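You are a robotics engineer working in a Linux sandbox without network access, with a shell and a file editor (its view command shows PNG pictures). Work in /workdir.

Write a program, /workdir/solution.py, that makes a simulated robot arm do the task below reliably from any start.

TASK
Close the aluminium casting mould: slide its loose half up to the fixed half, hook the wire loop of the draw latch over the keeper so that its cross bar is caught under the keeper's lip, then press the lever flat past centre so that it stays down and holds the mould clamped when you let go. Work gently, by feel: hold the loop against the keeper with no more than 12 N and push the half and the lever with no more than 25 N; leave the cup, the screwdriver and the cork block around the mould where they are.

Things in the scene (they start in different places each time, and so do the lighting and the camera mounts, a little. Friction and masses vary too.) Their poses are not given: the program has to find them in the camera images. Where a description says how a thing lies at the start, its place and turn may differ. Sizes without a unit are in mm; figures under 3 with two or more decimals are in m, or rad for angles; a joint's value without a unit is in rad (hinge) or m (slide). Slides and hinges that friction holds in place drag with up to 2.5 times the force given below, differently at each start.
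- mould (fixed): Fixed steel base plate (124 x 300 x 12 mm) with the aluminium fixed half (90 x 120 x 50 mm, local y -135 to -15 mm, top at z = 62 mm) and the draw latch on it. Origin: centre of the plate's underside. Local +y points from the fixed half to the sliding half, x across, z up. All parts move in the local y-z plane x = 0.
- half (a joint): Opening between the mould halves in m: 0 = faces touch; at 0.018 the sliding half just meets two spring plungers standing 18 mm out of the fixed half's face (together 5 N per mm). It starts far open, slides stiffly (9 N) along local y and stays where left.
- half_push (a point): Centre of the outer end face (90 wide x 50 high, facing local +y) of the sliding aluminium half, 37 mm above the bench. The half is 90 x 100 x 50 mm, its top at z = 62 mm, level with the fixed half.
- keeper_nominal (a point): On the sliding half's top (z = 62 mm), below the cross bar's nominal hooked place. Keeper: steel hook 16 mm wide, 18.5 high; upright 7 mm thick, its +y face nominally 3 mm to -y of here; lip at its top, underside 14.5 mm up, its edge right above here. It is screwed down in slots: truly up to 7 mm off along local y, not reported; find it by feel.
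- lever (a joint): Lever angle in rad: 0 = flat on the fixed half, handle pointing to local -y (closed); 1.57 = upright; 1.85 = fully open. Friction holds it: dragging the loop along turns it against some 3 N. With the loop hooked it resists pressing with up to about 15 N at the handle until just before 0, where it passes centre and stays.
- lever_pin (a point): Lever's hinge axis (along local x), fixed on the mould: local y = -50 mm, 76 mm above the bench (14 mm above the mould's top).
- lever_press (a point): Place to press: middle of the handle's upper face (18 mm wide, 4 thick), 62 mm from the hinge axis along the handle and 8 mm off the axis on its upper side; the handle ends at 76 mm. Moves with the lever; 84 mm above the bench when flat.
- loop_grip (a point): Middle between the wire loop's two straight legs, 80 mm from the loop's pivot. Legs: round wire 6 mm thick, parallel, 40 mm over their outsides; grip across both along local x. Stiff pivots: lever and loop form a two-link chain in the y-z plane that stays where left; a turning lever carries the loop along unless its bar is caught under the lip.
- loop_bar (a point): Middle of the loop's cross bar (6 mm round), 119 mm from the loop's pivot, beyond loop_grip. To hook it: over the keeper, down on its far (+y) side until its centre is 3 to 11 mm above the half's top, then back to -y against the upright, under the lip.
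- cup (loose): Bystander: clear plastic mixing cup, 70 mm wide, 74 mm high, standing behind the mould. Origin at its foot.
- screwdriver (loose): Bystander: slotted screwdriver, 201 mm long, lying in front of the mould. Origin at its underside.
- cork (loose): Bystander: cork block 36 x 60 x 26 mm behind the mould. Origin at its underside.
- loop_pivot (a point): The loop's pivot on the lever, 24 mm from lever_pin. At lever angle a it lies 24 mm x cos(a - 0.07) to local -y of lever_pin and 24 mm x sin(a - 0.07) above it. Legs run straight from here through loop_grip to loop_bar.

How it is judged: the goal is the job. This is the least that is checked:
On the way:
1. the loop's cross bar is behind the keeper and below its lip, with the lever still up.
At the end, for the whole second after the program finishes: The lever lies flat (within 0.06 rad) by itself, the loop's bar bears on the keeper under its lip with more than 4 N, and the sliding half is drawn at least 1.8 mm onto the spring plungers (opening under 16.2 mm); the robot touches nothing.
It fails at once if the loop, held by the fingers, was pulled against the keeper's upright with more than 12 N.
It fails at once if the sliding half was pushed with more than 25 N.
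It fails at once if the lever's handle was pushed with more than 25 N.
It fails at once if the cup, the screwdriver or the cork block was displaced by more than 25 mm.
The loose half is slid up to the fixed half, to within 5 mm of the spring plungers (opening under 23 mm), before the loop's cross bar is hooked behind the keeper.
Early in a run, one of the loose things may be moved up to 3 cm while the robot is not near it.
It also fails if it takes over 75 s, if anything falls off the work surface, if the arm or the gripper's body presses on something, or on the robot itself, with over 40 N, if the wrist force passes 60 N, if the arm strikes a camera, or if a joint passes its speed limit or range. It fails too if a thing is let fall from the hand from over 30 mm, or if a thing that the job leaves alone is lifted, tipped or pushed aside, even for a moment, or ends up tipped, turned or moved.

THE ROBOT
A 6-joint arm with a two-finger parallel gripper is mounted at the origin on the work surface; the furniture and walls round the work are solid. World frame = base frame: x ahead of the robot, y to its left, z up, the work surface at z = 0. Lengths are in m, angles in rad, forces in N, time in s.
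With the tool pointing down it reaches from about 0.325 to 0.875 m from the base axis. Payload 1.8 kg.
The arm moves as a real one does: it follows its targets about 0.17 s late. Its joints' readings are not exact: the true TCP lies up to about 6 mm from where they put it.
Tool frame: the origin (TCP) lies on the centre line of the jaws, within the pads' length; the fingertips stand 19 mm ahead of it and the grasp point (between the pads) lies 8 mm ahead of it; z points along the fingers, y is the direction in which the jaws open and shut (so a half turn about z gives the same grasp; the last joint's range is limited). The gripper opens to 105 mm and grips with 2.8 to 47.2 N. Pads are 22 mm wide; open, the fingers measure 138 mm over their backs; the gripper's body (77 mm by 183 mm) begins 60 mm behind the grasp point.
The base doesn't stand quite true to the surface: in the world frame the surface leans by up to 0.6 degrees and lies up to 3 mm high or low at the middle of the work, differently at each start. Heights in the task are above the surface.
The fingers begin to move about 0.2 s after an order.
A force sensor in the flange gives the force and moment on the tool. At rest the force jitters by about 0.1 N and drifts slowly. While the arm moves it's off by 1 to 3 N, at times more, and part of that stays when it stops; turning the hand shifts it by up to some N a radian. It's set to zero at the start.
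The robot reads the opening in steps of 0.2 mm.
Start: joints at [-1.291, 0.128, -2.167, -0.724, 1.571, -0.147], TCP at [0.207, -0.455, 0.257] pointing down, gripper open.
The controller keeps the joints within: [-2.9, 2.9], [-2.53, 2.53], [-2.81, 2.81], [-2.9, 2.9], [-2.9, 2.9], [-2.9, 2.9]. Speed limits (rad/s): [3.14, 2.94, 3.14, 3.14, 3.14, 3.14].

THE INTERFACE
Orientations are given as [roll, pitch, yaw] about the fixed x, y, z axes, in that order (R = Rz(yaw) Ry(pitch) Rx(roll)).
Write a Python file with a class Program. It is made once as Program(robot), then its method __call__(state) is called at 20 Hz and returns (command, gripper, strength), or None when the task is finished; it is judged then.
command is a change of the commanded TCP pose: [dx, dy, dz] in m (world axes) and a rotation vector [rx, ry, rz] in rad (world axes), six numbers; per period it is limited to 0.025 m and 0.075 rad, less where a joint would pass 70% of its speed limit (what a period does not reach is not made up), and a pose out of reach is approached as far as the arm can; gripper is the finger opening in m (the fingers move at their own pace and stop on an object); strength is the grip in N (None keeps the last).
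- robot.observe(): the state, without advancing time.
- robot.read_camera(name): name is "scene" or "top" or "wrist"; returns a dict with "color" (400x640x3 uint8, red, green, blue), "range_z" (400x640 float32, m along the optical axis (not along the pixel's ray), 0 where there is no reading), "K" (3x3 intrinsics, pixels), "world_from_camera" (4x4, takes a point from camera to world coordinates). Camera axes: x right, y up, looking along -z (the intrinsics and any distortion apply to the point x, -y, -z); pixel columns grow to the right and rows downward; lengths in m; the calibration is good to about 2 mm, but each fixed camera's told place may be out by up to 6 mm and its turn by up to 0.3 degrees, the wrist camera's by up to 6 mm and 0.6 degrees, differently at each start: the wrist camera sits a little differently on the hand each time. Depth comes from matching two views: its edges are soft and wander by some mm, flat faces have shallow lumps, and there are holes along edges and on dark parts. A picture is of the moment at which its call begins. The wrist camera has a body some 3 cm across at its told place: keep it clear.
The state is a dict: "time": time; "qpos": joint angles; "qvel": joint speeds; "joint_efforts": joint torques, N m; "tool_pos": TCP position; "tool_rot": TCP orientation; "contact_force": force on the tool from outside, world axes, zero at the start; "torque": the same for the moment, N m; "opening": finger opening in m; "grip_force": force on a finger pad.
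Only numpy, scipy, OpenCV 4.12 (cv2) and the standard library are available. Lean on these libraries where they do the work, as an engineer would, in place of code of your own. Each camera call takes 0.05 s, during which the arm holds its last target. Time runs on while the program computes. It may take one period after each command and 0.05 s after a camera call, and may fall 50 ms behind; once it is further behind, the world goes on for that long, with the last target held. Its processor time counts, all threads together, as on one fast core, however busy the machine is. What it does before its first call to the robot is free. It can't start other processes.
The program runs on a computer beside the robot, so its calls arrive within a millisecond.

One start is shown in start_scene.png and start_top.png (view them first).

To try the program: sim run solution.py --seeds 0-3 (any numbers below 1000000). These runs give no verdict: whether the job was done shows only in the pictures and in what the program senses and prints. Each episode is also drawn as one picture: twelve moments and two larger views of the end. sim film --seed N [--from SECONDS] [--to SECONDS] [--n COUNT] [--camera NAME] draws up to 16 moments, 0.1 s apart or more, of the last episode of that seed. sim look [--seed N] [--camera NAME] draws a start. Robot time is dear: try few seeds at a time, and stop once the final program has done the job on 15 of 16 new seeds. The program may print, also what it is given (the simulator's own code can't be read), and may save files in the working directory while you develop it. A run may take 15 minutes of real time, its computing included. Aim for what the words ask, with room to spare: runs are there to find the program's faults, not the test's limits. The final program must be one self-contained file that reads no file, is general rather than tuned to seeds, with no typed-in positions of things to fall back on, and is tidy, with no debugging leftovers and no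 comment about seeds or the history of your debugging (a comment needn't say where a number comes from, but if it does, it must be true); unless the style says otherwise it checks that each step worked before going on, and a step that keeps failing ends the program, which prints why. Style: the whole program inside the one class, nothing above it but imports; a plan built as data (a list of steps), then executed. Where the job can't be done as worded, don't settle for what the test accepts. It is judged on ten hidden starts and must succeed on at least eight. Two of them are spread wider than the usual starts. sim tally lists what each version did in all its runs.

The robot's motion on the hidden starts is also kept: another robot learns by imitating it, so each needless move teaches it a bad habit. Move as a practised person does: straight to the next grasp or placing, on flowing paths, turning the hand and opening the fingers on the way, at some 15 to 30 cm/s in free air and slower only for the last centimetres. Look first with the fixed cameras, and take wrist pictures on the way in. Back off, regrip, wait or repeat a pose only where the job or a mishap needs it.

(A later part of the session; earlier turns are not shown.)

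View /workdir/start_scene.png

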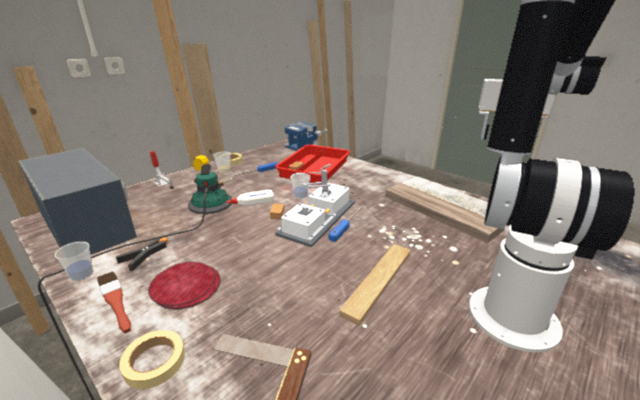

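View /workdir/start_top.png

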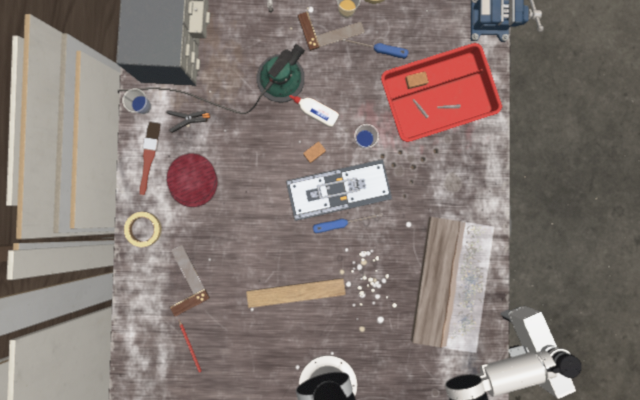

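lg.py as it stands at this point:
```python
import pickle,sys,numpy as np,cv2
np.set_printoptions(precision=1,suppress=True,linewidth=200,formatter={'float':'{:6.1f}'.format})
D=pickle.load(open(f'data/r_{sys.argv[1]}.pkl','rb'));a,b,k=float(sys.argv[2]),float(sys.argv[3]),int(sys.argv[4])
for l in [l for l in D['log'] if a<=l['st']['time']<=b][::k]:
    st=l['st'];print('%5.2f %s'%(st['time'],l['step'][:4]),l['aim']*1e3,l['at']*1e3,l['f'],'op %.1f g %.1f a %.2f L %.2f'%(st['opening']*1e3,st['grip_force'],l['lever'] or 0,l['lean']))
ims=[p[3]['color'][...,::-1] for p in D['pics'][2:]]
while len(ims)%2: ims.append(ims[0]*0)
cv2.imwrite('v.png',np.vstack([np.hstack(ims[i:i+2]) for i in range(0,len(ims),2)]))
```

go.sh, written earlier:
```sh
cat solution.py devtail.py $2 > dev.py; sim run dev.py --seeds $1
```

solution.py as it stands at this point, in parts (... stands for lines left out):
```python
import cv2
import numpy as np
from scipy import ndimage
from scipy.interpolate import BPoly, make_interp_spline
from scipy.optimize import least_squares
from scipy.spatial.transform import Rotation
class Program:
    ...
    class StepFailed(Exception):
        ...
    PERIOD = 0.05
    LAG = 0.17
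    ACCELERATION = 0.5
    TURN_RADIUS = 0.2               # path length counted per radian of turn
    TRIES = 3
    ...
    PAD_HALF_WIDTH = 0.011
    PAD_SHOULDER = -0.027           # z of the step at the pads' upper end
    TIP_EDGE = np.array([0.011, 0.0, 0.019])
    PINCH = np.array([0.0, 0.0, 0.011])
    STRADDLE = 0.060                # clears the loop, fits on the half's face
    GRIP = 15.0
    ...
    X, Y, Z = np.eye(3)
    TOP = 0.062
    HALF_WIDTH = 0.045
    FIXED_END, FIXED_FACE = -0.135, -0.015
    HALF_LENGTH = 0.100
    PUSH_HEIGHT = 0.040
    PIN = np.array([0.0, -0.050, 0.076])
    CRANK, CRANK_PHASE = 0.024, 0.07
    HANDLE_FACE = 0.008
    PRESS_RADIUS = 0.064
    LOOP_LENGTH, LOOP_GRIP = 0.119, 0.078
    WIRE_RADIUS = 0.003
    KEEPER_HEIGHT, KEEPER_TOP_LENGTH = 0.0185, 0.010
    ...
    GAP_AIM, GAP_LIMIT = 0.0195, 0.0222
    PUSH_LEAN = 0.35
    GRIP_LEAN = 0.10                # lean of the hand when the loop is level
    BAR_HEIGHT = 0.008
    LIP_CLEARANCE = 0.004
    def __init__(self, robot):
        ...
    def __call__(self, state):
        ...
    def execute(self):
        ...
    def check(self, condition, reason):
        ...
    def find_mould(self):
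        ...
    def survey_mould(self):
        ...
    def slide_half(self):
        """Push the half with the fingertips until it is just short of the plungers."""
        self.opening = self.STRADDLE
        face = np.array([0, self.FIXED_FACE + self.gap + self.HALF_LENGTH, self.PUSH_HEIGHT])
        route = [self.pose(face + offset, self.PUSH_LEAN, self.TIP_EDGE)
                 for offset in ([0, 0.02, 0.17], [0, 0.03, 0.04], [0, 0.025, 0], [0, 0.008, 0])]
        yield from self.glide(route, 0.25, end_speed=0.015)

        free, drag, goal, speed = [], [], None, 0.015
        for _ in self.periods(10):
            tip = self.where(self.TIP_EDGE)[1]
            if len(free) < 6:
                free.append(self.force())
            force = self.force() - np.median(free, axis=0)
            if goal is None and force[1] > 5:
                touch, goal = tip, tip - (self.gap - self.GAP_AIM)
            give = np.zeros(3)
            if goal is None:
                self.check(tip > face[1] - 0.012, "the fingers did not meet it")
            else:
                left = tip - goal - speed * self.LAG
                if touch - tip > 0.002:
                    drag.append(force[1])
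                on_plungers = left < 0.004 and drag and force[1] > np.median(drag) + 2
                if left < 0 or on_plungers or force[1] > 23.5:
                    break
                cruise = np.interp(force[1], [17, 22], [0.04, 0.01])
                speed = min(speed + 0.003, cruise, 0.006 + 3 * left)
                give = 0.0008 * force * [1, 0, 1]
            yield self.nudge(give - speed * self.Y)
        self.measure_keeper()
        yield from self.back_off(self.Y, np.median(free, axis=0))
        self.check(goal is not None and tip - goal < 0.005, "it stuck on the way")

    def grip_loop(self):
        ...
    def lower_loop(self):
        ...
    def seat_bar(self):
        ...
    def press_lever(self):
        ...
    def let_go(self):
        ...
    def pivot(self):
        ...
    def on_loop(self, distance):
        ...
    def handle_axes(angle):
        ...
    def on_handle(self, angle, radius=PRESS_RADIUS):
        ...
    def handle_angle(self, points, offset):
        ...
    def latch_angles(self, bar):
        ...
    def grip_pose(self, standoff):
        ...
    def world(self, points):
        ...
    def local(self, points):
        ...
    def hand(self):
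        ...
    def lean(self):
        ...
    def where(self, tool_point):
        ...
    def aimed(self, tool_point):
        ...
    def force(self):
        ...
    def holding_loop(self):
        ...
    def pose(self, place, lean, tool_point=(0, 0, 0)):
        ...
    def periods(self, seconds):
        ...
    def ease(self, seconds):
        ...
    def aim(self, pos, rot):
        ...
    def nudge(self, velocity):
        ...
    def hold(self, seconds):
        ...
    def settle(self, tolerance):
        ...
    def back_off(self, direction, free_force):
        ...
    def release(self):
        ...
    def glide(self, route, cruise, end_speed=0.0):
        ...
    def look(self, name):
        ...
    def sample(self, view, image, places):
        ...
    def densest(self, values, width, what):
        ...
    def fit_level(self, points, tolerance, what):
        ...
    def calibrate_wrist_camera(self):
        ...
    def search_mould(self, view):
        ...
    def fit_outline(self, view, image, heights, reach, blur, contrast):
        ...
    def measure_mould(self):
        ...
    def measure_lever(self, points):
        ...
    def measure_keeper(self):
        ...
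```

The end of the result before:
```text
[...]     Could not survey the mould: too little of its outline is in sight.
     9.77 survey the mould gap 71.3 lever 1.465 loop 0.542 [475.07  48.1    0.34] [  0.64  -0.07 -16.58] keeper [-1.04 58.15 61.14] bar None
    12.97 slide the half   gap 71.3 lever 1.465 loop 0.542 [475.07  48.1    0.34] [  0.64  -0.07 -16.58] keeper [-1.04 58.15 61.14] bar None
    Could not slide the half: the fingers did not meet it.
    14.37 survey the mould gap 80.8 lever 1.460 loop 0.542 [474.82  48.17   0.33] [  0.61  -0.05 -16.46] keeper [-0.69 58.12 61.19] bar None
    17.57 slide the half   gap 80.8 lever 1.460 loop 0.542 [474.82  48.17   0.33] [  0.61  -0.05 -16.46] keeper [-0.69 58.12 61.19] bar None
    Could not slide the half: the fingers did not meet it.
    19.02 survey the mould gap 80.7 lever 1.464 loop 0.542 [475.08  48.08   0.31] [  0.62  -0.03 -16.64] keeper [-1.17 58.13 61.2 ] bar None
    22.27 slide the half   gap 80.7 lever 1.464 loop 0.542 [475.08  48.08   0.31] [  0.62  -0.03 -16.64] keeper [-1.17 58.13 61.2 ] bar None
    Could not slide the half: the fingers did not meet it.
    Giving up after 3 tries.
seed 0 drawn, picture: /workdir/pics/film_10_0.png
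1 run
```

```bash
cd /workdir; python3 - <<'E'
s=open('solution.py').read()
old="        self.measure_keeper()\n        yield from self.back_off(self.Y"
assert s.count(old)==1
if "self.gap -= touch" not in s:
    s=s.replace(old,"        self.gap -= touch - tip\n"+old)
open('solution.py','w').write(s)
E
grep -n "touch" solution.py; sh go.sh 0; python3 lg.py 6547 2.5 30 2
```

```text
138:                touch, goal = tip, tip - (self.gap - self.GAP_AIM)
144:                if touch - tip > 0.002:
153:        self.gap -= touch - tip
seed 0: ran (21.87 s, 0.17 s of it while the program computed)
  peaks (forces smoothed over 0.04 s; joint_speed as a share of its limit): {'wrist_N': 14.45, 'joint_speed': 0.33}
  printed:
    tag 6547 shift [ 3.72 -1.71  1.98]
     0.10 find the mould   gap 57.4 lever 0.000 loop 0.000 [478.53  48.74   8.07] [  0.     0.   -16.43] keeper None bar None
     2.77 survey the mould gap 55.9 lever 1.467 loop 0.544 [474.51  48.5    0.27] [  0.6    0.01 -16.1 ] keeper None bar None
     6.82 slide the half   gap 20.3 lever 1.467 loop 0.544 [474.51  48.5    0.27] [  0.6    0.01 -16.1 ] keeper [-0.   57.89 61.25] bar None
     9.77 grip the loop    gap 21.1 lever 1.465 loop 0.538 [473.57  47.09   0.25] [  0.61  -0.11 -16.09] keeper [ 0.65 59.5  61.25] bar None
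    11.57 lower the loop   gap 21.1 lever 1.705 loop -0.261 [473.57  47.09   0.25] [  0.61  -0.11 -16.09] keeper [ 0.65 59.5  61.25] bar [-0.65 64.77 70.47]
    15.62 seat the bar     gap 21.1 lever 1.297 loop -0.253 [473.57  47.09   0.25] [  0.61  -0.11 -16.09] keeper [ 0.65 59.5  61.25] bar [-0.1  56.5  69.29]
    19.77 press the lever  gap 21.1 lever -0.001 loop -0.253 [473.57  47.09   0.25] [  0.61  -0.11 -16.09] keeper [ 0.65 59.5  61.25] bar None
    20.52 let go           gap 21.1 lever -0.001 loop -0.253 [473.57  47.09   0.25] [  0.61  -0.11 -16.09] keeper [ 0.65 59.5  61.25] bar None
    The mould is closed and latched.
seed 0 drawn, picture: /workdir/pics/film_11_0.png
1 run
 2.52 surv [  -2.0  -27.8  218.3] [  -9.2  -86.2  222.5] [   4.4   -1.7   -0.2] op 104.9 g 0.0 a 0.00 L -0.00
 2.62 surv [  -0.5   -4.2  217.2] [  -6.1  -59.2  221.5] [   5.0   -1.3   -0.3] op 104.9 g 0.0 a 0.00 L -0.00
 2.72 surv [  -0.0   17.5  216.1] [  -3.7  -33.6  220.4] [   5.0    0.2   -1.0] op 104.9 g 0.0 a 0.00 L -0.00
 2.87 slid [   3.8   44.8  220.8] [   1.8    4.0  226.3] [   5.2   -1.3    0.3] op 104.9 g 0.0 a 1.47 L 0.04
 2.97 slid [   3.4   67.9  214.2] [   2.8   20.5  225.7] [   5.1   -1.7    0.5] op 104.9 g 0.0 a 1.47 L 0.08
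 3.07 slid [   2.8   89.3  203.7] [   5.3   40.8  225.8] [   5.2   -1.5    0.8] op 100.9 g 0.0 a 1.47 L 0.13
 3.17 slid [   2.2  108.4  189.4] [   5.3   62.8  220.0] [   4.6   -1.8   -0.7] op 84.2 g 0.0 a 1.47 L 0.18
 3.27 slid [   1.6  124.8  172.0] [   4.7   84.4  209.7] [   5.5   -1.4    0.5] op 66.1 g 0.0 a 1.47 L 0.23
 3.37 slid [   1.1  137.8  152.9] [   4.1  104.0  195.9] [   5.3   -2.5   -0.6] op 60.7 g 0.0 a 1.47 L 0.27
 3.47 slid [   0.8  147.2  133.9] [   3.5  120.9  178.9] [   4.8   -1.2   -1.1] op 60.1 g 0.0 a 1.47 L 0.29
 3.57 slid [   0.5  153.8  115.7] [   2.3  134.0  159.6] [   5.6   -2.4   -1.2] op 60.1 g 0.0 a 1.47 L 0.31
 3.67 slid [   0.3  158.0   98.8] [   0.1  143.0  139.2] [   4.7   -1.8   -2.2] op 60.1 g 0.0 a 1.47 L 0.33
 3.77 slid [   0.2  160.4   83.6] [  -0.2  150.2  121.0] [   5.4   -2.0   -1.4] op 60.1 g 0.0 a 1.47 L 0.34
 3.87 slid [   0.1  161.1   70.1] [  -0.3  154.9  104.1] [   5.4   -1.4   -2.3] op 60.1 g 0.0 a 1.47 L 0.34
 3.97 slid [   0.0  160.5   58.7] [  -0.5  157.6   88.7] [   4.9   -1.8   -2.4] op 60.1 g 0.0 a 1.47 L 0.35
 4.07 slid [   0.0  158.6   49.6] [  -0.6  158.6   75.1] [   5.1   -1.9   -1.0] op 60.1 g 0.0 a 1.47 L 0.35
 4.17 slid [   0.0  155.3   43.2] [   0.4  158.9   63.9] [   4.9   -2.5   -2.1] op 60.1 g 0.0 a 1.47 L 0.35
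 4.27 slid [   0.0  151.2   40.3] [   1.7  159.1   54.8] [   5.4   -2.3   -2.1] op 60.1 g 0.0 a 1.47 L 0.35
 4.37 slid [  -0.0  148.9   40.0] [   2.1  158.7   48.4] [   4.9   -1.7   -2.4] op 60.1 g 0.0 a 1.47 L 0.35
 4.47 slid [  -0.0  147.4   40.0] [  -0.6  155.9   43.7] [   4.8   -1.5   -2.8] op 60.1 g 0.0 a 1.47 L 0.35
 4.57 slid [  -0.0  145.9   40.0] [  -0.8  152.6   42.4] [   5.4   -1.6   -2.1] op 60.1 g 0.0 a 1.47 L 0.35
 4.67 slid [  -0.0  144.4   40.0] [  -0.3  149.5   41.7] [   5.1   -2.3   -2.5] op 60.1 g 0.0 a 1.47 L 0.35
 4.77 slid [  -0.0  142.9   40.0] [  -0.0  146.8   41.1] [   4.9   -2.3   -2.2] op 60.1 g 0.0 a 1.47 L 0.35
 4.87 slid [  -0.0  141.4   40.0] [   0.0  144.5   40.5] [   5.1   -2.0   -1.9] op 60.1 g 0.0 a 1.47 L 0.35
 4.97 slid [  -0.0  139.9   40.0] [  -0.1  142.6   39.9] [   5.2   -1.6   -1.9] op 60.1 g 0.0 a 1.47 L 0.35
 5.07 slid [  -0.0  138.4   40.0] [  -0.2  140.8   39.4] [   5.2   -2.0   -2.4] op 60.1 g 0.0 a 1.47 L 0.35
 5.17 slid [  -0.1  136.8   40.1] [  -0.2  139.9   39.2] [   3.0    4.4   -0.6] op 60.1 g 3.5 a 1.47 L 0.35
 5.27 slid [  -0.2  134.5   40.3] [  -0.2  139.6   39.3] [   2.8   10.4    0.4] op 60.1 g 6.1 a 1.47 L 0.35
 5.37 slid [  -0.3  131.7   40.4] [  -0.2  138.5   39.4] [   5.0   10.7   -2.1] op 60.1 g 6.1 a 1.47 L 0.35
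 5.47 slid [  -0.2  128.2   40.2] [  -0.3  136.3   39.5] [   6.4   10.5   -4.8] op 59.9 g 6.1 a 1.47 L 0.35
 5.57 slid [  -0.1  124.3   40.0] [  -0.4  133.6   39.5] [   6.3   10.2   -4.0] op 59.9 g 6.1 a 1.47 L 0.35
 5.67 slid [  -0.0  120.3   40.0] [  -0.4  130.5   39.5] [   5.6   10.8   -1.7] op 59.9 g 6.2 a 1.47 L 0.35
 5.77 slid [  -0.0  116.3   40.1] [  -0.4  127.0   39.4] [   4.9   10.6   -0.9] op 60.1 g 6.2 a 1.47 L 0.35
 5.87 slid [  -0.0  112.3   40.3] [  -0.4  123.3   39.4] [   4.9   10.6   -0.3] op 60.1 g 6.2 a 1.47 L 0.35
 5.97 slid [  -0.0  108.7   40.4] [  -0.4  119.2   39.5] [   4.9   10.4   -0.2] op 60.1 g 6.2 a 1.47 L 0.35
 6.07 slid [  -0.0  105.8   40.5] [  -0.4  115.3   39.5] [   4.7   11.0   -1.3] op 60.1 g 6.1 a 1.47 L 0.35
 6.17 slid [  -0.1  103.8   40.5] [  -0.5  111.6   39.6] [   4.7   10.4   -2.1] op 60.1 g 6.1 a 1.47 L 0.35
 6.27 slid [  -0.0  102.3   40.5] [  -0.5  108.7   39.6] [   5.0    9.9   -2.8] op 60.1 g 6.1 a 1.47 L 0.35
 6.37 slid [  -0.0  101.2   40.5] [  -0.5  106.4   39.6] [   4.8   10.2   -2.3] op 60.1 g 6.0 a 1.47 L 0.35
 6.47 slid [  -0.1  100.5   40.5] [  -0.5  104.9   39.6] [   4.3   10.3   -1.6] op 60.1 g 6.0 a 1.47 L 0.35
 6.62 slid [  -0.1  105.5   40.5] [  -0.5  103.3   39.6] [   4.5   10.6   -1.7] op 60.1 g 6.0 a 1.47 L 0.35
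 6.72 slid [  -0.1  110.5   40.5] [  -0.5  103.2   39.6] [   4.2    9.7   -2.0] op 60.1 g 5.8 a 1.47 L 0.35
 6.82 grip [  -0.1  128.1   47.2] [  -0.5  116.3   43.4] [   3.0    7.8   -1.5] op 60.1 g 4.7 a 1.47 L 0.35
 6.92 grip [  -0.1  128.8   58.3] [  -0.2  116.7   43.3] [   4.7   -2.2   -1.8] op 60.1 g 0.0 a 1.47 L 0.34
 7.02 grip [  -0.0  127.4   74.5] [  -0.6  119.2   45.0] [   5.0   -2.1   -3.2] op 60.1 g 0.0 a 1.47 L 0.33
 7.12 grip [  -0.0  123.2   95.1] [  -0.6  122.3   55.3] [   4.6   -1.2   -2.5] op 60.1 g 0.0 a 1.47 L 0.30
 7.22 grip [  -0.0  115.5  118.5] [   1.2  126.4   74.0] [   4.3   -1.1   -2.9] op 60.1 g 0.0 a 1.47 L 0.25
 7.32 grip [  -0.0  104.3  140.3] [   2.1  127.0   96.3] [   5.3   -0.5   -1.9] op 60.1 g 0.0 a 1.47 L 0.18
 7.42 grip [  -0.0   89.8  158.8] [   1.6  120.3  118.8] [   4.1   -0.9   -1.1] op 60.1 g 0.0 a 1.47 L 0.09
 7.52 grip [  -0.0   73.5  172.6] [   0.0  108.7  139.1] [   5.1   -1.0   -1.3] op 60.1 g 0.0 a 1.47 L -0.01
 7.62 grip [  -0.0   56.6  181.9] [   0.5   94.9  158.2] [   5.0   -0.9   -0.6] op 60.1 g 0.0 a 1.47 L -0.10
 7.72 grip [  -0.0   40.3  187.5] [   0.8   78.9  172.8] [   5.0   -0.5    0.2] op 60.1 g 0.0 a 1.47 L -0.19
 7.82 grip [  -0.0   25.2  189.9] [   0.9   62.1  182.7] [   5.1   -0.3    0.8] op 60.1 g 0.0 a 1.47 L -0.27
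 7.92 grip [  -0.0   12.0  189.8] [   1.0   45.5  188.7] [   4.2    0.4    2.2] op 60.1 g 0.0 a 1.47 L -0.34
 8.02 grip [  -0.0    1.0  187.1] [   1.1   30.2  191.5] [   5.0   -2.0    1.9] op 60.1 g 0.0 a 1.47 L -0.40
 8.12 grip [  -0.0   -5.3  180.7] [   1.2   16.6  191.6] [   4.5   -1.4    2.7] op 60.1 g 0.0 a 1.47 L -0.44
 8.22 grip [   0.9   -2.6  172.7] [   2.6    7.2  191.0] [   4.3   -1.7    3.0] op 60.1 g 0.0 a 1.47 L -0.44
 8.37 grip [   0.7   -0.5  165.0] [   3.4   -0.6  185.4] [   5.1   -2.6    2.8] op 60.1 g 0.0 a 1.47 L -0.44
 8.47 grip [   0.4    2.8  157.7] [   2.8   -0.9  177.7] [   4.7   -2.1    3.1] op 60.1 g 0.0 a 1.47 L -0.44
 8.57 grip [   0.2    6.7  150.8] [   2.8   -0.6  169.4] [   5.4   -1.5    2.6] op 60.1 g 0.0 a 1.47 L -0.44
 8.67 grip [   0.0   10.0  145.1] [   3.5   -0.1  162.0] [   5.2   -2.4    2.5] op 60.1 g 0.0 a 1.47 L -0.44
 8.77 grip [   0.0   12.0  141.2] [   3.5    3.0  155.1] [   5.8   -1.5    2.7] op 60.1 g 0.0 a 1.47 L -0.44
 8.87 grip [  -0.0   12.8  139.6] [   3.2    6.2  149.0] [   4.8   -1.7    2.4] op 60.1 g 0.0 a 1.47 L -0.44
 8.97 grip [  -0.0   12.8  139.6] [   2.3    9.1  144.3] [   4.9   -2.4    3.3] op 60.1 g 0.0 a 1.47 L -0.44
 9.07 grip [  -0.0   12.8  139.6] [   1.2   11.0  141.6] [   4.9   -2.1    2.6] op 60.1 g 0.0 a 1.47 L -0.44
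 9.17 grip [  -0.0   12.8  139.6] [   0.9   11.7  141.2] [   5.1   -1.8    3.0] op 60.1 g 0.0 a 1.47 L -0.44
 9.27 grip [  -0.0   12.8  139.6] [   0.8   12.1  141.4] [   5.4   -1.6    3.2] op 60.1 g 0.0 a 1.47 L -0.44
 9.37 grip [  -0.0   12.8  139.6] [   0.7   12.3  141.4] [   5.5   -1.8    2.9] op 60.1 g 0.0 a 1.47 L -0.44
 9.47 grip [  -0.0   12.8  139.6] [   0.6   12.4  141.3] [   5.3   -2.0    3.1] op 60.1 g 0.0 a 1.47 L -0.44
 9.57 grip [  -0.0   12.8  139.6] [   0.4   12.4  140.7] [   5.3   -1.8    3.1] op 60.1 g 0.0 a 1.47 L -0.44
 9.67 grip [  -0.0   12.8  139.6] [   0.3   12.3  140.4] [   4.8   -2.2    2.9] op 55.9 g 0.0 a 1.47 L -0.44
 9.77 lowe [  -0.2   48.5  159.7] [   0.0   48.0  160.6] [  -1.2    0.2    5.4] op 39.6 g 13.7 a 1.46 L -0.43
 9.87 lowe [   0.1   49.4  158.3] [  -0.4   48.2  160.3] [   3.2   -0.3    4.2] op 39.4 g 15.0 a 1.47 L -0.42
 9.97 lowe [   0.5   51.1  155.6] [  -0.7   48.5  159.6] [   8.3    1.9    5.3] op 39.4 g 14.9 a 1.48 L -0.39
10.07 lowe [   1.1   53.3  151.8] [  -1.2   49.1  158.3] [  13.7    2.3    4.9] op 39.4 g 15.0 a 1.49 L -0.35
10.17 lowe [   1.8   55.9  146.9] [  -1.1   50.3  156.1] [  11.2    2.2    4.2] op 39.4 g 15.0 a 1.50 L -0.31
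10.27 lowe [   2.3   58.6  141.1] [  -0.8   52.3  152.2] [   8.5    1.6    3.6] op 39.4 g 15.0 a 1.52 L -0.25
10.37 lowe [   2.7   61.3  134.6] [  -0.6   54.6  147.2] [   4.8    0.2    3.0] op 39.4 g 15.0 a 1.53 L -0.20
10.47 lowe [   2.9   63.7  127.4] [  -0.5   57.0  141.4] [   3.6    0.4    2.6] op 39.4 g 15.0 a 1.55 L -0.13
10.57 lowe [   3.1   65.7  119.8] [  -0.4   59.3  134.5] [   2.3   -1.9    2.1] op 39.4 g 15.0 a 1.57 L -0.07
10.67 lowe [   3.2   67.3  112.1] [  -0.4   61.3  127.2] [   2.4   -2.9    2.3] op 39.4 g 15.0 a 1.59 L -0.00
10.77 lowe [   3.4   68.3  104.4] [  -0.4   63.1  119.5] [   0.5   -3.5    1.7] op 39.4 g 15.0 a 1.61 L 0.06
10.87 lowe [   3.4   68.8   96.9] [  -0.4   64.5  111.8] [   0.1   -3.7    1.0] op 39.4 g 15.0 a 1.63 L 0.13
10.97 lowe [   3.5   68.8   90.0] [  -0.4   65.6  104.0] [   0.2   -2.9    0.8] op 39.4 g 15.0 a 1.65 L 0.18
11.07 lowe [   3.6   68.5   83.7] [  -0.4   66.1   96.6] [  -0.1   -3.0    0.3] op 39.4 g 15.0 a 1.67 L 0.24
11.17 lowe [   3.6   68.0   78.3] [  -0.5   66.2   89.6] [  -1.6   -3.2    0.3] op 39.4 g 15.0 a 1.68 L 0.28
11.27 lowe [   3.6   67.4   74.1] [  -0.5   66.0   83.3] [  -1.3   -3.3    0.8] op 39.4 g 15.0 a 1.69 L 0.32
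11.37 lowe [   3.6   66.9   71.0] [  -0.6   65.6   77.9] [  -1.3   -3.6    0.5] op 39.4 g 15.0 a 1.70 L 0.35
11.47 lowe [   3.6   66.5   69.5] [  -0.6   65.2   73.6] [  -1.4   -3.5   -0.6] op 39.4 g 15.0 a 1.70 L 0.36
11.57 seat [   3.6   66.0   69.2] [  -0.6   64.8   70.5] [  -1.3   -3.1    0.1] op 39.4 g 15.0 a 1.68 L 0.36
11.67 seat [   3.6   65.0   69.2] [  -0.7   64.5   68.7] [  -1.3   -3.6    0.4] op 39.4 g 15.0 a 1.64 L 0.36
11.77 seat [   3.6   64.0   69.2] [  -0.7   64.3   68.2] [  -0.9   -0.6   -0.7] op 39.4 g 15.0 a 1.60 L 0.36
11.87 seat [   3.6   63.0   69.2] [  -0.7   64.3   68.2] [  -1.5    1.4   -1.2] op 39.4 g 15.0 a 1.56 L 0.36
11.97 seat [   3.6   62.2   69.2] [  -0.7   64.2   68.2] [  -1.6    2.6   -1.6] op 39.4 g 15.0 a 1.52 L 0.36
12.07 seat [   3.6   61.5   69.2] [  -0.7   64.2   68.2] [  -1.0    2.2   -1.5] op 39.4 g 15.0 a 1.49 L 0.36
12.17 seat [   3.6   61.0   69.2] [  -0.7   64.2   68.2] [  -2.0    2.5   -1.6] op 39.4 g 15.0 a 1.47 L 0.36
12.27 seat [   3.6   60.6   69.2] [  -0.8   64.3   68.2] [  -2.4    2.1   -1.5] op 39.4 g 15.0 a 1.45 L 0.36
12.37 seat [   3.6   60.3   69.2] [  -0.8   64.2   68.2] [  -2.3    2.9   -1.6] op 39.4 g 15.0 a 1.44 L 0.36
12.47 seat [   3.6   60.0   69.2] [  -0.8   64.3   68.3] [  -4.8    1.4   -1.6] op 39.4 g 15.1 a 1.43 L 0.36
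12.57 seat [   3.6   59.7   69.2] [  -0.7   64.3   68.4] [  -5.7    1.1   -2.2] op 39.4 g 15.1 a 1.41 L 0.36
12.67 seat [   3.6   59.4   69.2] [  -0.8   64.3   68.5] [  -4.9    1.6   -1.9] op 39.4 g 15.1 a 1.40 L 0.36
12.77 seat [   3.6   59.1   69.2] [  -0.9   64.3   68.6] [  -4.3    2.1   -1.8] op 39.4 g 15.1 a 1.39 L 0.35
12.87 seat [   3.6   58.8   69.2] [  -0.9   64.3   68.6] [  -4.3    2.4   -1.9] op 39.4 g 15.1 a 1.37 L 0.35
12.97 seat [   3.6   58.5   69.2] [  -0.9   64.1   68.7] [  -4.5    2.8   -1.6] op 39.4 g 15.1 a 1.36 L 0.35
13.07 seat [   3.6   58.2   69.2] [  -0.9   63.5   68.6] [  -4.4    2.9   -1.7] op 39.4 g 15.1 a 1.34 L 0.35
13.17 seat [   3.6   57.9   69.2] [  -0.9   63.1   68.7] [  -5.1    3.2   -1.5] op 39.4 g 15.1 a 1.33 L 0.35
13.27 seat [   3.6   57.6   69.2] [  -0.9   62.8   68.7] [  -5.2    2.9   -1.8] op 39.4 g 15.1 a 1.32 L 0.35
13.37 seat [   3.6   57.3   69.2] [  -0.9   62.5   68.7] [  -5.4    2.8   -1.5] op 39.4 g 15.1 a 1.30 L 0.35
13.47 seat [   3.6   57.0   69.2] [  -0.9   62.2   68.7] [  -5.6    3.0   -1.7] op 39.4 g 15.1 a 1.29 L 0.35
13.57 seat [   3.6   56.7   69.2] [  -0.9   61.9   68.7] [  -6.0    2.8   -1.5] op 39.4 g 15.1 a 1.27 L 0.35
13.67 seat [   3.6   56.4   69.2] [  -0.9   61.6   68.8] [  -5.4    2.9   -1.6] op 39.4 g 15.1 a 1.26 L 0.35
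13.77 seat [   3.6   56.1   69.2] [  -0.8   61.4   68.9] [  -5.1    2.9   -1.7] op 39.4 g 15.0 a 1.24 L 0.34
13.87 seat [   3.6   55.8   69.2] [  -0.7   61.1   69.0] [  -5.4    2.8   -1.6] op 39.4 g 15.0 a 1.23 L 0.34
13.97 seat [   3.6   55.5   69.2] [  -0.7   60.8   69.0] [  -5.7    2.7   -1.5] op 39.4 g 15.0 a 1.21 L 0.34
14.07 seat [   3.6   55.2   69.2] [  -0.7   60.5   69.0] [  -5.7    3.1   -1.7] op 39.4 g 15.0 a 1.19 L 0.34
14.17 seat [   3.6   54.9   69.2] [  -0.7   60.2   69.1] [  -5.8    3.2   -1.4] op 39.4 g 15.0 a 1.18 L 0.34
14.27 seat [   3.6   54.6   69.2] [  -0.8   59.9   69.1] [  -6.2    2.4   -1.4] op 39.4 g 15.0 a 1.16 L 0.34
14.37 seat [   3.6   54.3   69.2] [  -0.7   59.6   69.2] [  -5.9    2.8   -1.4] op 39.4 g 15.0 a 1.15 L 0.34
14.47 seat [   3.6   54.0   69.2] [  -0.8   59.3   68.8] [  -5.1    2.5   -1.5] op 39.4 g 15.0 a 1.13 L 0.33
14.57 seat [   3.6   53.7   69.2] [  -0.8   58.9   68.7] [  -5.1    2.6   -1.3] op 39.4 g 15.0 a 1.11 L 0.33
14.67 seat [   3.6   53.4   69.2] [  -0.8   58.6   68.7] [  -5.1    2.6   -1.6] op 39.4 g 15.0 a 1.10 L 0.33
14.77 seat [   3.6   53.1   69.2] [  -0.8   58.3   68.7] [  -5.1    3.0   -1.6] op 39.4 g 15.0 a 1.08 L 0.33
14.87 seat [   3.6   52.8   69.2] [  -0.8   58.0   68.7] [  -5.4    2.9   -2.0] op 39.4 g 15.0 a 1.06 L 0.33
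14.97 seat [   3.6   52.5   69.2] [  -0.8   57.7   68.7] [  -5.3    2.7   -1.4] op 39.4 g 15.0 a 1.04 L 0.33
15.07 seat [   3.6   52.2   69.2] [  -0.8   57.5   68.7] [  -5.4    2.9   -1.7] op 39.4 g 15.0 a 1.03 L 0.32
15.17 seat [   3.6   51.9   69.2] [  -0.8   57.4   68.8] [  -6.5    3.9   -0.5] op 39.4 g 15.0 a 1.01 L 0.32
15.27 seat [   3.6   51.6   69.2] [  -0.8   57.2   68.8] [  -6.2    4.6   -0.1] op 39.4 g 15.0 a 0.99 L 0.32
15.37 seat [   3.6   51.5   69.2] [  -0.8   57.1   68.9] [  -6.6    5.4   -0.3] op 39.4 g 15.0 a 1.30 L 0.32
15.47 seat [   3.6   51.5   69.2] [  -0.8   57.0   68.9] [  -6.4    5.8   -0.0] op 39.4 g 15.0 a 1.30 L 0.32
15.57 seat [   3.6   51.5   69.2] [  -0.8   57.0   68.9] [  -7.0    6.2    0.6] op 39.4 g 15.0 a 1.30 L 0.32
15.67 pres [   3.5   -0.6   78.3] [   1.3    3.4   75.4] [   5.6   -1.4   -1.9] op 51.3 g 0.0 a 1.30 L 0.32
15.77 pres [   3.0    0.4   87.0] [   2.0    1.8   75.4] [   5.2   -1.7   -1.8] op 58.9 g 0.0 a 1.30 L 0.32
15.87 pres [   2.3    0.5  100.7] [   1.3    0.2   76.1] [   5.0   -1.2   -2.8] op 59.9 g 0.0 a 1.30 L 0.32
15.97 pres [   1.4   -2.7  117.5] [  -0.9   -1.0   82.8] [   5.2   -1.4   -3.1] op 59.9 g 0.0 a 1.30 L 0.32
16.07 pres [   0.6  -10.2  130.6] [  -2.1   -1.8   96.0] [   5.7   -2.0   -2.5] op 59.9 g 0.0 a 1.30 L 0.32
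16.17 pres [   0.2  -20.9  138.2] [  -1.8   -4.4  112.3] [   4.9   -1.9   -2.0] op 60.1 g 0.0 a 1.30 L 0.32
16.27 pres [   0.1  -31.5  141.1] [   0.4  -10.0  127.7] [   5.4   -2.2   -1.8] op 60.1 g 0.0 a 1.30 L 0.32
16.37 pres [   0.0  -40.5  141.6] [   3.3  -18.5  138.6] [   5.7   -2.3   -1.1] op 48.2 g 0.0 a 1.30 L 0.32
16.47 pres [   0.0  -47.4  141.1] [   1.8  -29.7  141.4] [   4.8   -2.0   -1.3] op 29.9 g 0.0 a 1.30 L 0.32
16.57 pres [  -0.0  -51.9  140.5] [  -1.0  -39.9  140.0] [   4.6   -1.6   -2.4] op 11.1 g 0.0 a 1.30 L 0.32
16.67 pres [   0.0  -56.9  140.1] [  -0.8  -47.1  139.9] [   5.0   -1.6   -1.6] op 1.4 g 0.0 a 1.49 L 0.30
16.77 pres [  -0.0  -61.9  139.4] [  -0.3  -52.9  140.1] [   4.9   -2.2   -1.9] op 0.4 g 0.0 a 1.40 L 0.27
16.87 pres [   0.0  -66.8  138.2] [  -0.2  -56.5  139.9] [   5.1    4.5   -2.8] op 0.4 g 2.7 a 1.35 L 0.25
16.97 pres [   0.0  -71.5  136.5] [  -0.2  -61.3  139.5] [   4.6    3.7   -3.2] op 0.4 g 2.5 a 1.27 L 0.23
17.07 pres [  -0.0  -76.0  134.4] [  -0.2  -66.1  138.7] [   4.7    4.2   -2.7] op 0.4 g 2.7 a 1.19 L 0.21
17.17 pres [  -0.1  -80.4  132.0] [   0.0  -70.6  138.0] [   3.8    6.1   -1.8] op 0.4 g 3.2 a 1.13 L 0.19
17.27 pres [  -0.1  -84.6  129.2] [   0.5  -74.8  137.8] [   3.7    6.8   -1.5] op 0.4 g 3.5 a 1.07 L 0.16
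17.37 pres [  -0.2  -88.5  126.0] [   1.0  -78.9  137.0] [   2.7    7.2   -0.6] op 0.4 g 3.8 a 1.01 L 0.14
17.47 pres [  -0.4  -92.3  122.7] [   1.1  -83.2  134.5] [   1.1    5.9    3.1] op 0.4 g 4.3 a 0.94 L 0.12
17.57 pres [  -0.7  -95.9  119.2] [   1.2  -87.5  131.6] [  -0.7    5.9    4.9] op 0.4 g 4.5 a 0.86 L 0.10
17.67 pres [  -0.9  -99.3  115.5] [   1.2  -91.6  128.5] [  -0.9    3.9    7.4] op 0.4 g 4.6 a 0.78 L 0.08
17.77 pres [  -1.2 -102.5  111.5] [   1.2  -95.5  125.2] [  -0.5    3.0    7.3] op 0.4 g 4.4 a 0.70 L 0.05
17.87 pres [  -1.4 -105.3  107.3] [   1.0  -99.1  121.5] [   1.0    2.7    7.3] op 0.4 g 4.1 a 0.63 L 0.03
17.97 pres [  -1.6 -107.7  102.9] [   0.9 -102.5  117.7] [   1.5    2.1    7.3] op 0.4 g 3.7 a 0.55 L 0.01
18.07 pres [  -1.8 -109.8   98.3] [   0.8 -105.6  113.5] [   2.0    1.8    6.5] op 0.4 g 3.2 a 0.47 L -0.01
18.17 pres [  -1.9 -111.2   94.2] [   0.7 -108.3  109.0] [   3.1    0.2    5.0] op 0.4 g 2.7 a 0.40 L -0.03
18.27 pres [  -1.9 -112.2   91.4] [   0.5 -110.6  104.4] [   4.0   -1.2    4.4] op 0.4 g 2.1 a 0.32 L -0.05
18.37 pres [  -1.9 -112.8   89.3] [   0.1 -112.3   99.3] [   5.9   -2.6    4.3] op 0.4 g 1.4 a 0.24 L -0.05
18.47 pres [  -1.9 -113.2   87.9] [  -0.9 -113.1   94.3] [   6.1   -1.5    1.4] op 0.4 g 0.7 a 0.16 L -0.05
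18.57 pres [  -1.8 -113.4   86.8] [  -1.8 -113.7   90.8] [   5.0   -1.1    1.2] op 0.4 g 0.2 a 0.11 L -0.05
18.67 pres [  -1.9 -113.5   86.1] [  -2.0 -113.7   88.9] [   4.8   -1.3    0.2] op 0.4 g 0.0 a 0.08 L -0.05
18.77 pres [  -1.9 -113.6   85.6] [  -1.8 -113.8   87.9] [   4.8   -1.3    0.4] op 0.4 g 0.0 a 0.06 L -0.05
18.87 pres [  -1.9 -113.6   85.1] [  -1.7 -113.8   87.2] [   5.2   -1.1    0.5] op 0.4 g 0.0 a 0.05 L -0.05
18.97 pres [  -1.9 -113.6   84.6] [  -1.6 -113.9   86.7] [   4.8   -1.1    0.5] op 0.4 g 0.0 a 0.04 L -0.05
19.07 pres [  -1.8 -113.7   84.1] [  -1.6 -114.0   86.2] [   5.1   -1.4    0.4] op 0.4 g 0.0 a 0.03 L -0.05
19.17 pres [  -1.8 -113.7   83.6] [  -1.6 -114.1   85.6] [   5.4   -0.9    0.6] op 0.4 g 0.0 a 0.03 L -0.05
19.27 pres [  -1.8 -113.7   83.1] [  -1.6 -114.1   85.1] [   5.0   -1.1    0.4] op 0.4 g 0.0 a 0.02 L -0.05
19.37 pres [  -1.8 -113.8   82.6] [  -1.6 -114.2   84.5] [   4.8   -1.4    0.3] op 0.4 g 0.0 a 0.01 L -0.05
19.47 pres [  -1.8 -113.8   82.1] [  -1.5 -114.2   84.1] [   4.3   -1.3    1.9] op 0.4 g 0.7 a 0.00 L -0.05
19.57 pres [  -1.8 -113.8   87.1] [  -1.4 -114.2   83.8] [   2.4   -1.2    6.7] op 0.4 g 2.9 a -0.00 L -0.05
19.67 pres [  -1.8 -113.8   92.1] [  -1.4 -114.2   83.8] [   1.8   -0.5    6.4] op 0.4 g 3.1 a -0.00 L -0.05
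19.77 let  [  -1.9 -113.8   98.3] [  -2.7 -114.3   84.4] [   5.4   -1.2    0.0] op 0.4 g 0.0 a -0.00 L -0.05
19.87 let  [  -2.0 -113.9  109.7] [  -4.0 -114.2   89.0] [   5.0   -2.1   -0.3] op 0.4 g 0.0 a -0.00 L -0.04
19.97 let  [  -2.2 -114.0  121.0] [  -5.4 -114.1   96.3] [   5.5   -1.7    0.4] op 0.4 g 0.0 a -0.00 L -0.03
20.07 let  [  -2.4 -114.1  130.2] [  -6.3 -115.5  106.1] [   5.5   -1.1   -0.8] op 0.4 g 0.0 a -0.00 L -0.02
20.17 let  [  -2.6 -114.2  137.2] [  -5.4 -117.6  117.7] [   5.4   -2.0    0.5] op 0.4 g 0.0 a -0.00 L -0.01
20.27 let  [  -2.7 -114.3  142.1] [  -5.1 -118.4  127.5] [   5.4   -1.7    0.2] op 0.4 g 0.0 a -0.00 L -0.00
20.37 let  [  -2.7 -114.3  144.4] [  -5.1 -118.6  134.9] [   5.0   -2.0    0.6] op 0.4 g 0.0 a -0.00 L 0.00
20.47 let  [  -2.7 -114.3  144.4] [  -4.5 -118.1  140.4] [   5.1   -1.6    0.1] op 0.4 g 0.0 a -0.00 L 0.00
```

View /workdir/pics/film_11_0.png

View /workdir/v.png

```bash
cd /workdir; sim film --seed 0 --from 9 --to 17 --n 12 --camera wrist
```

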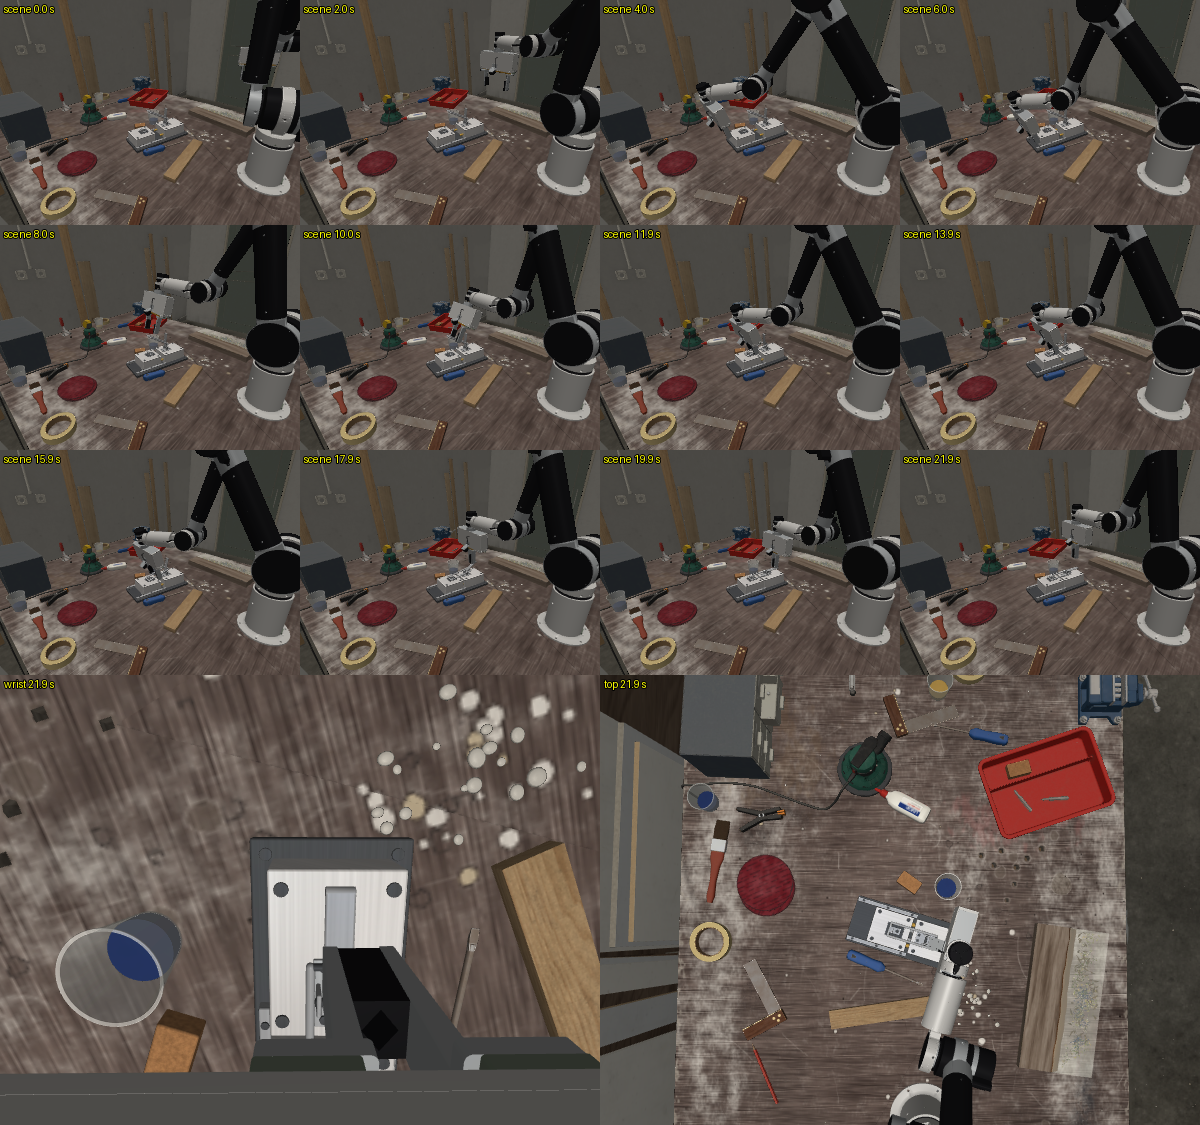

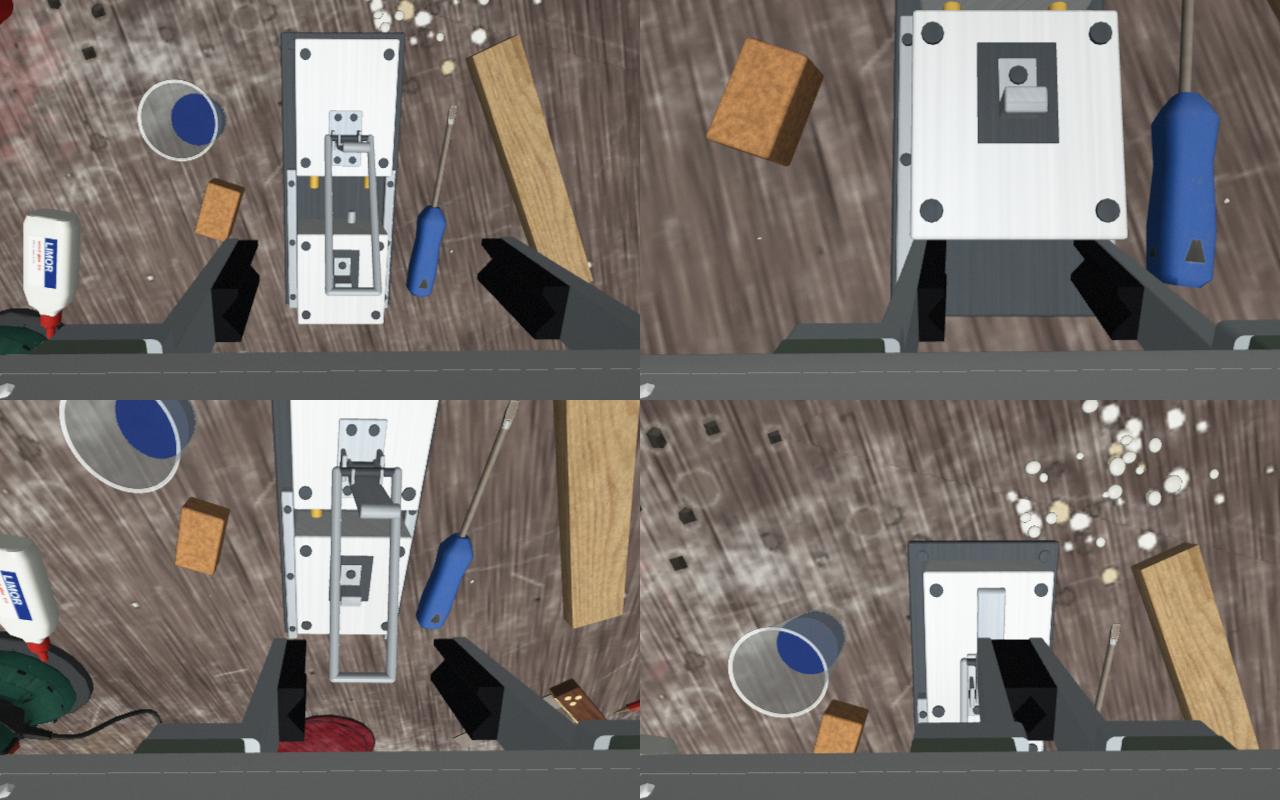

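```text
picture: /workdir/pics/part_0_0.png
```

View /workdir/pics/part_0_0.png

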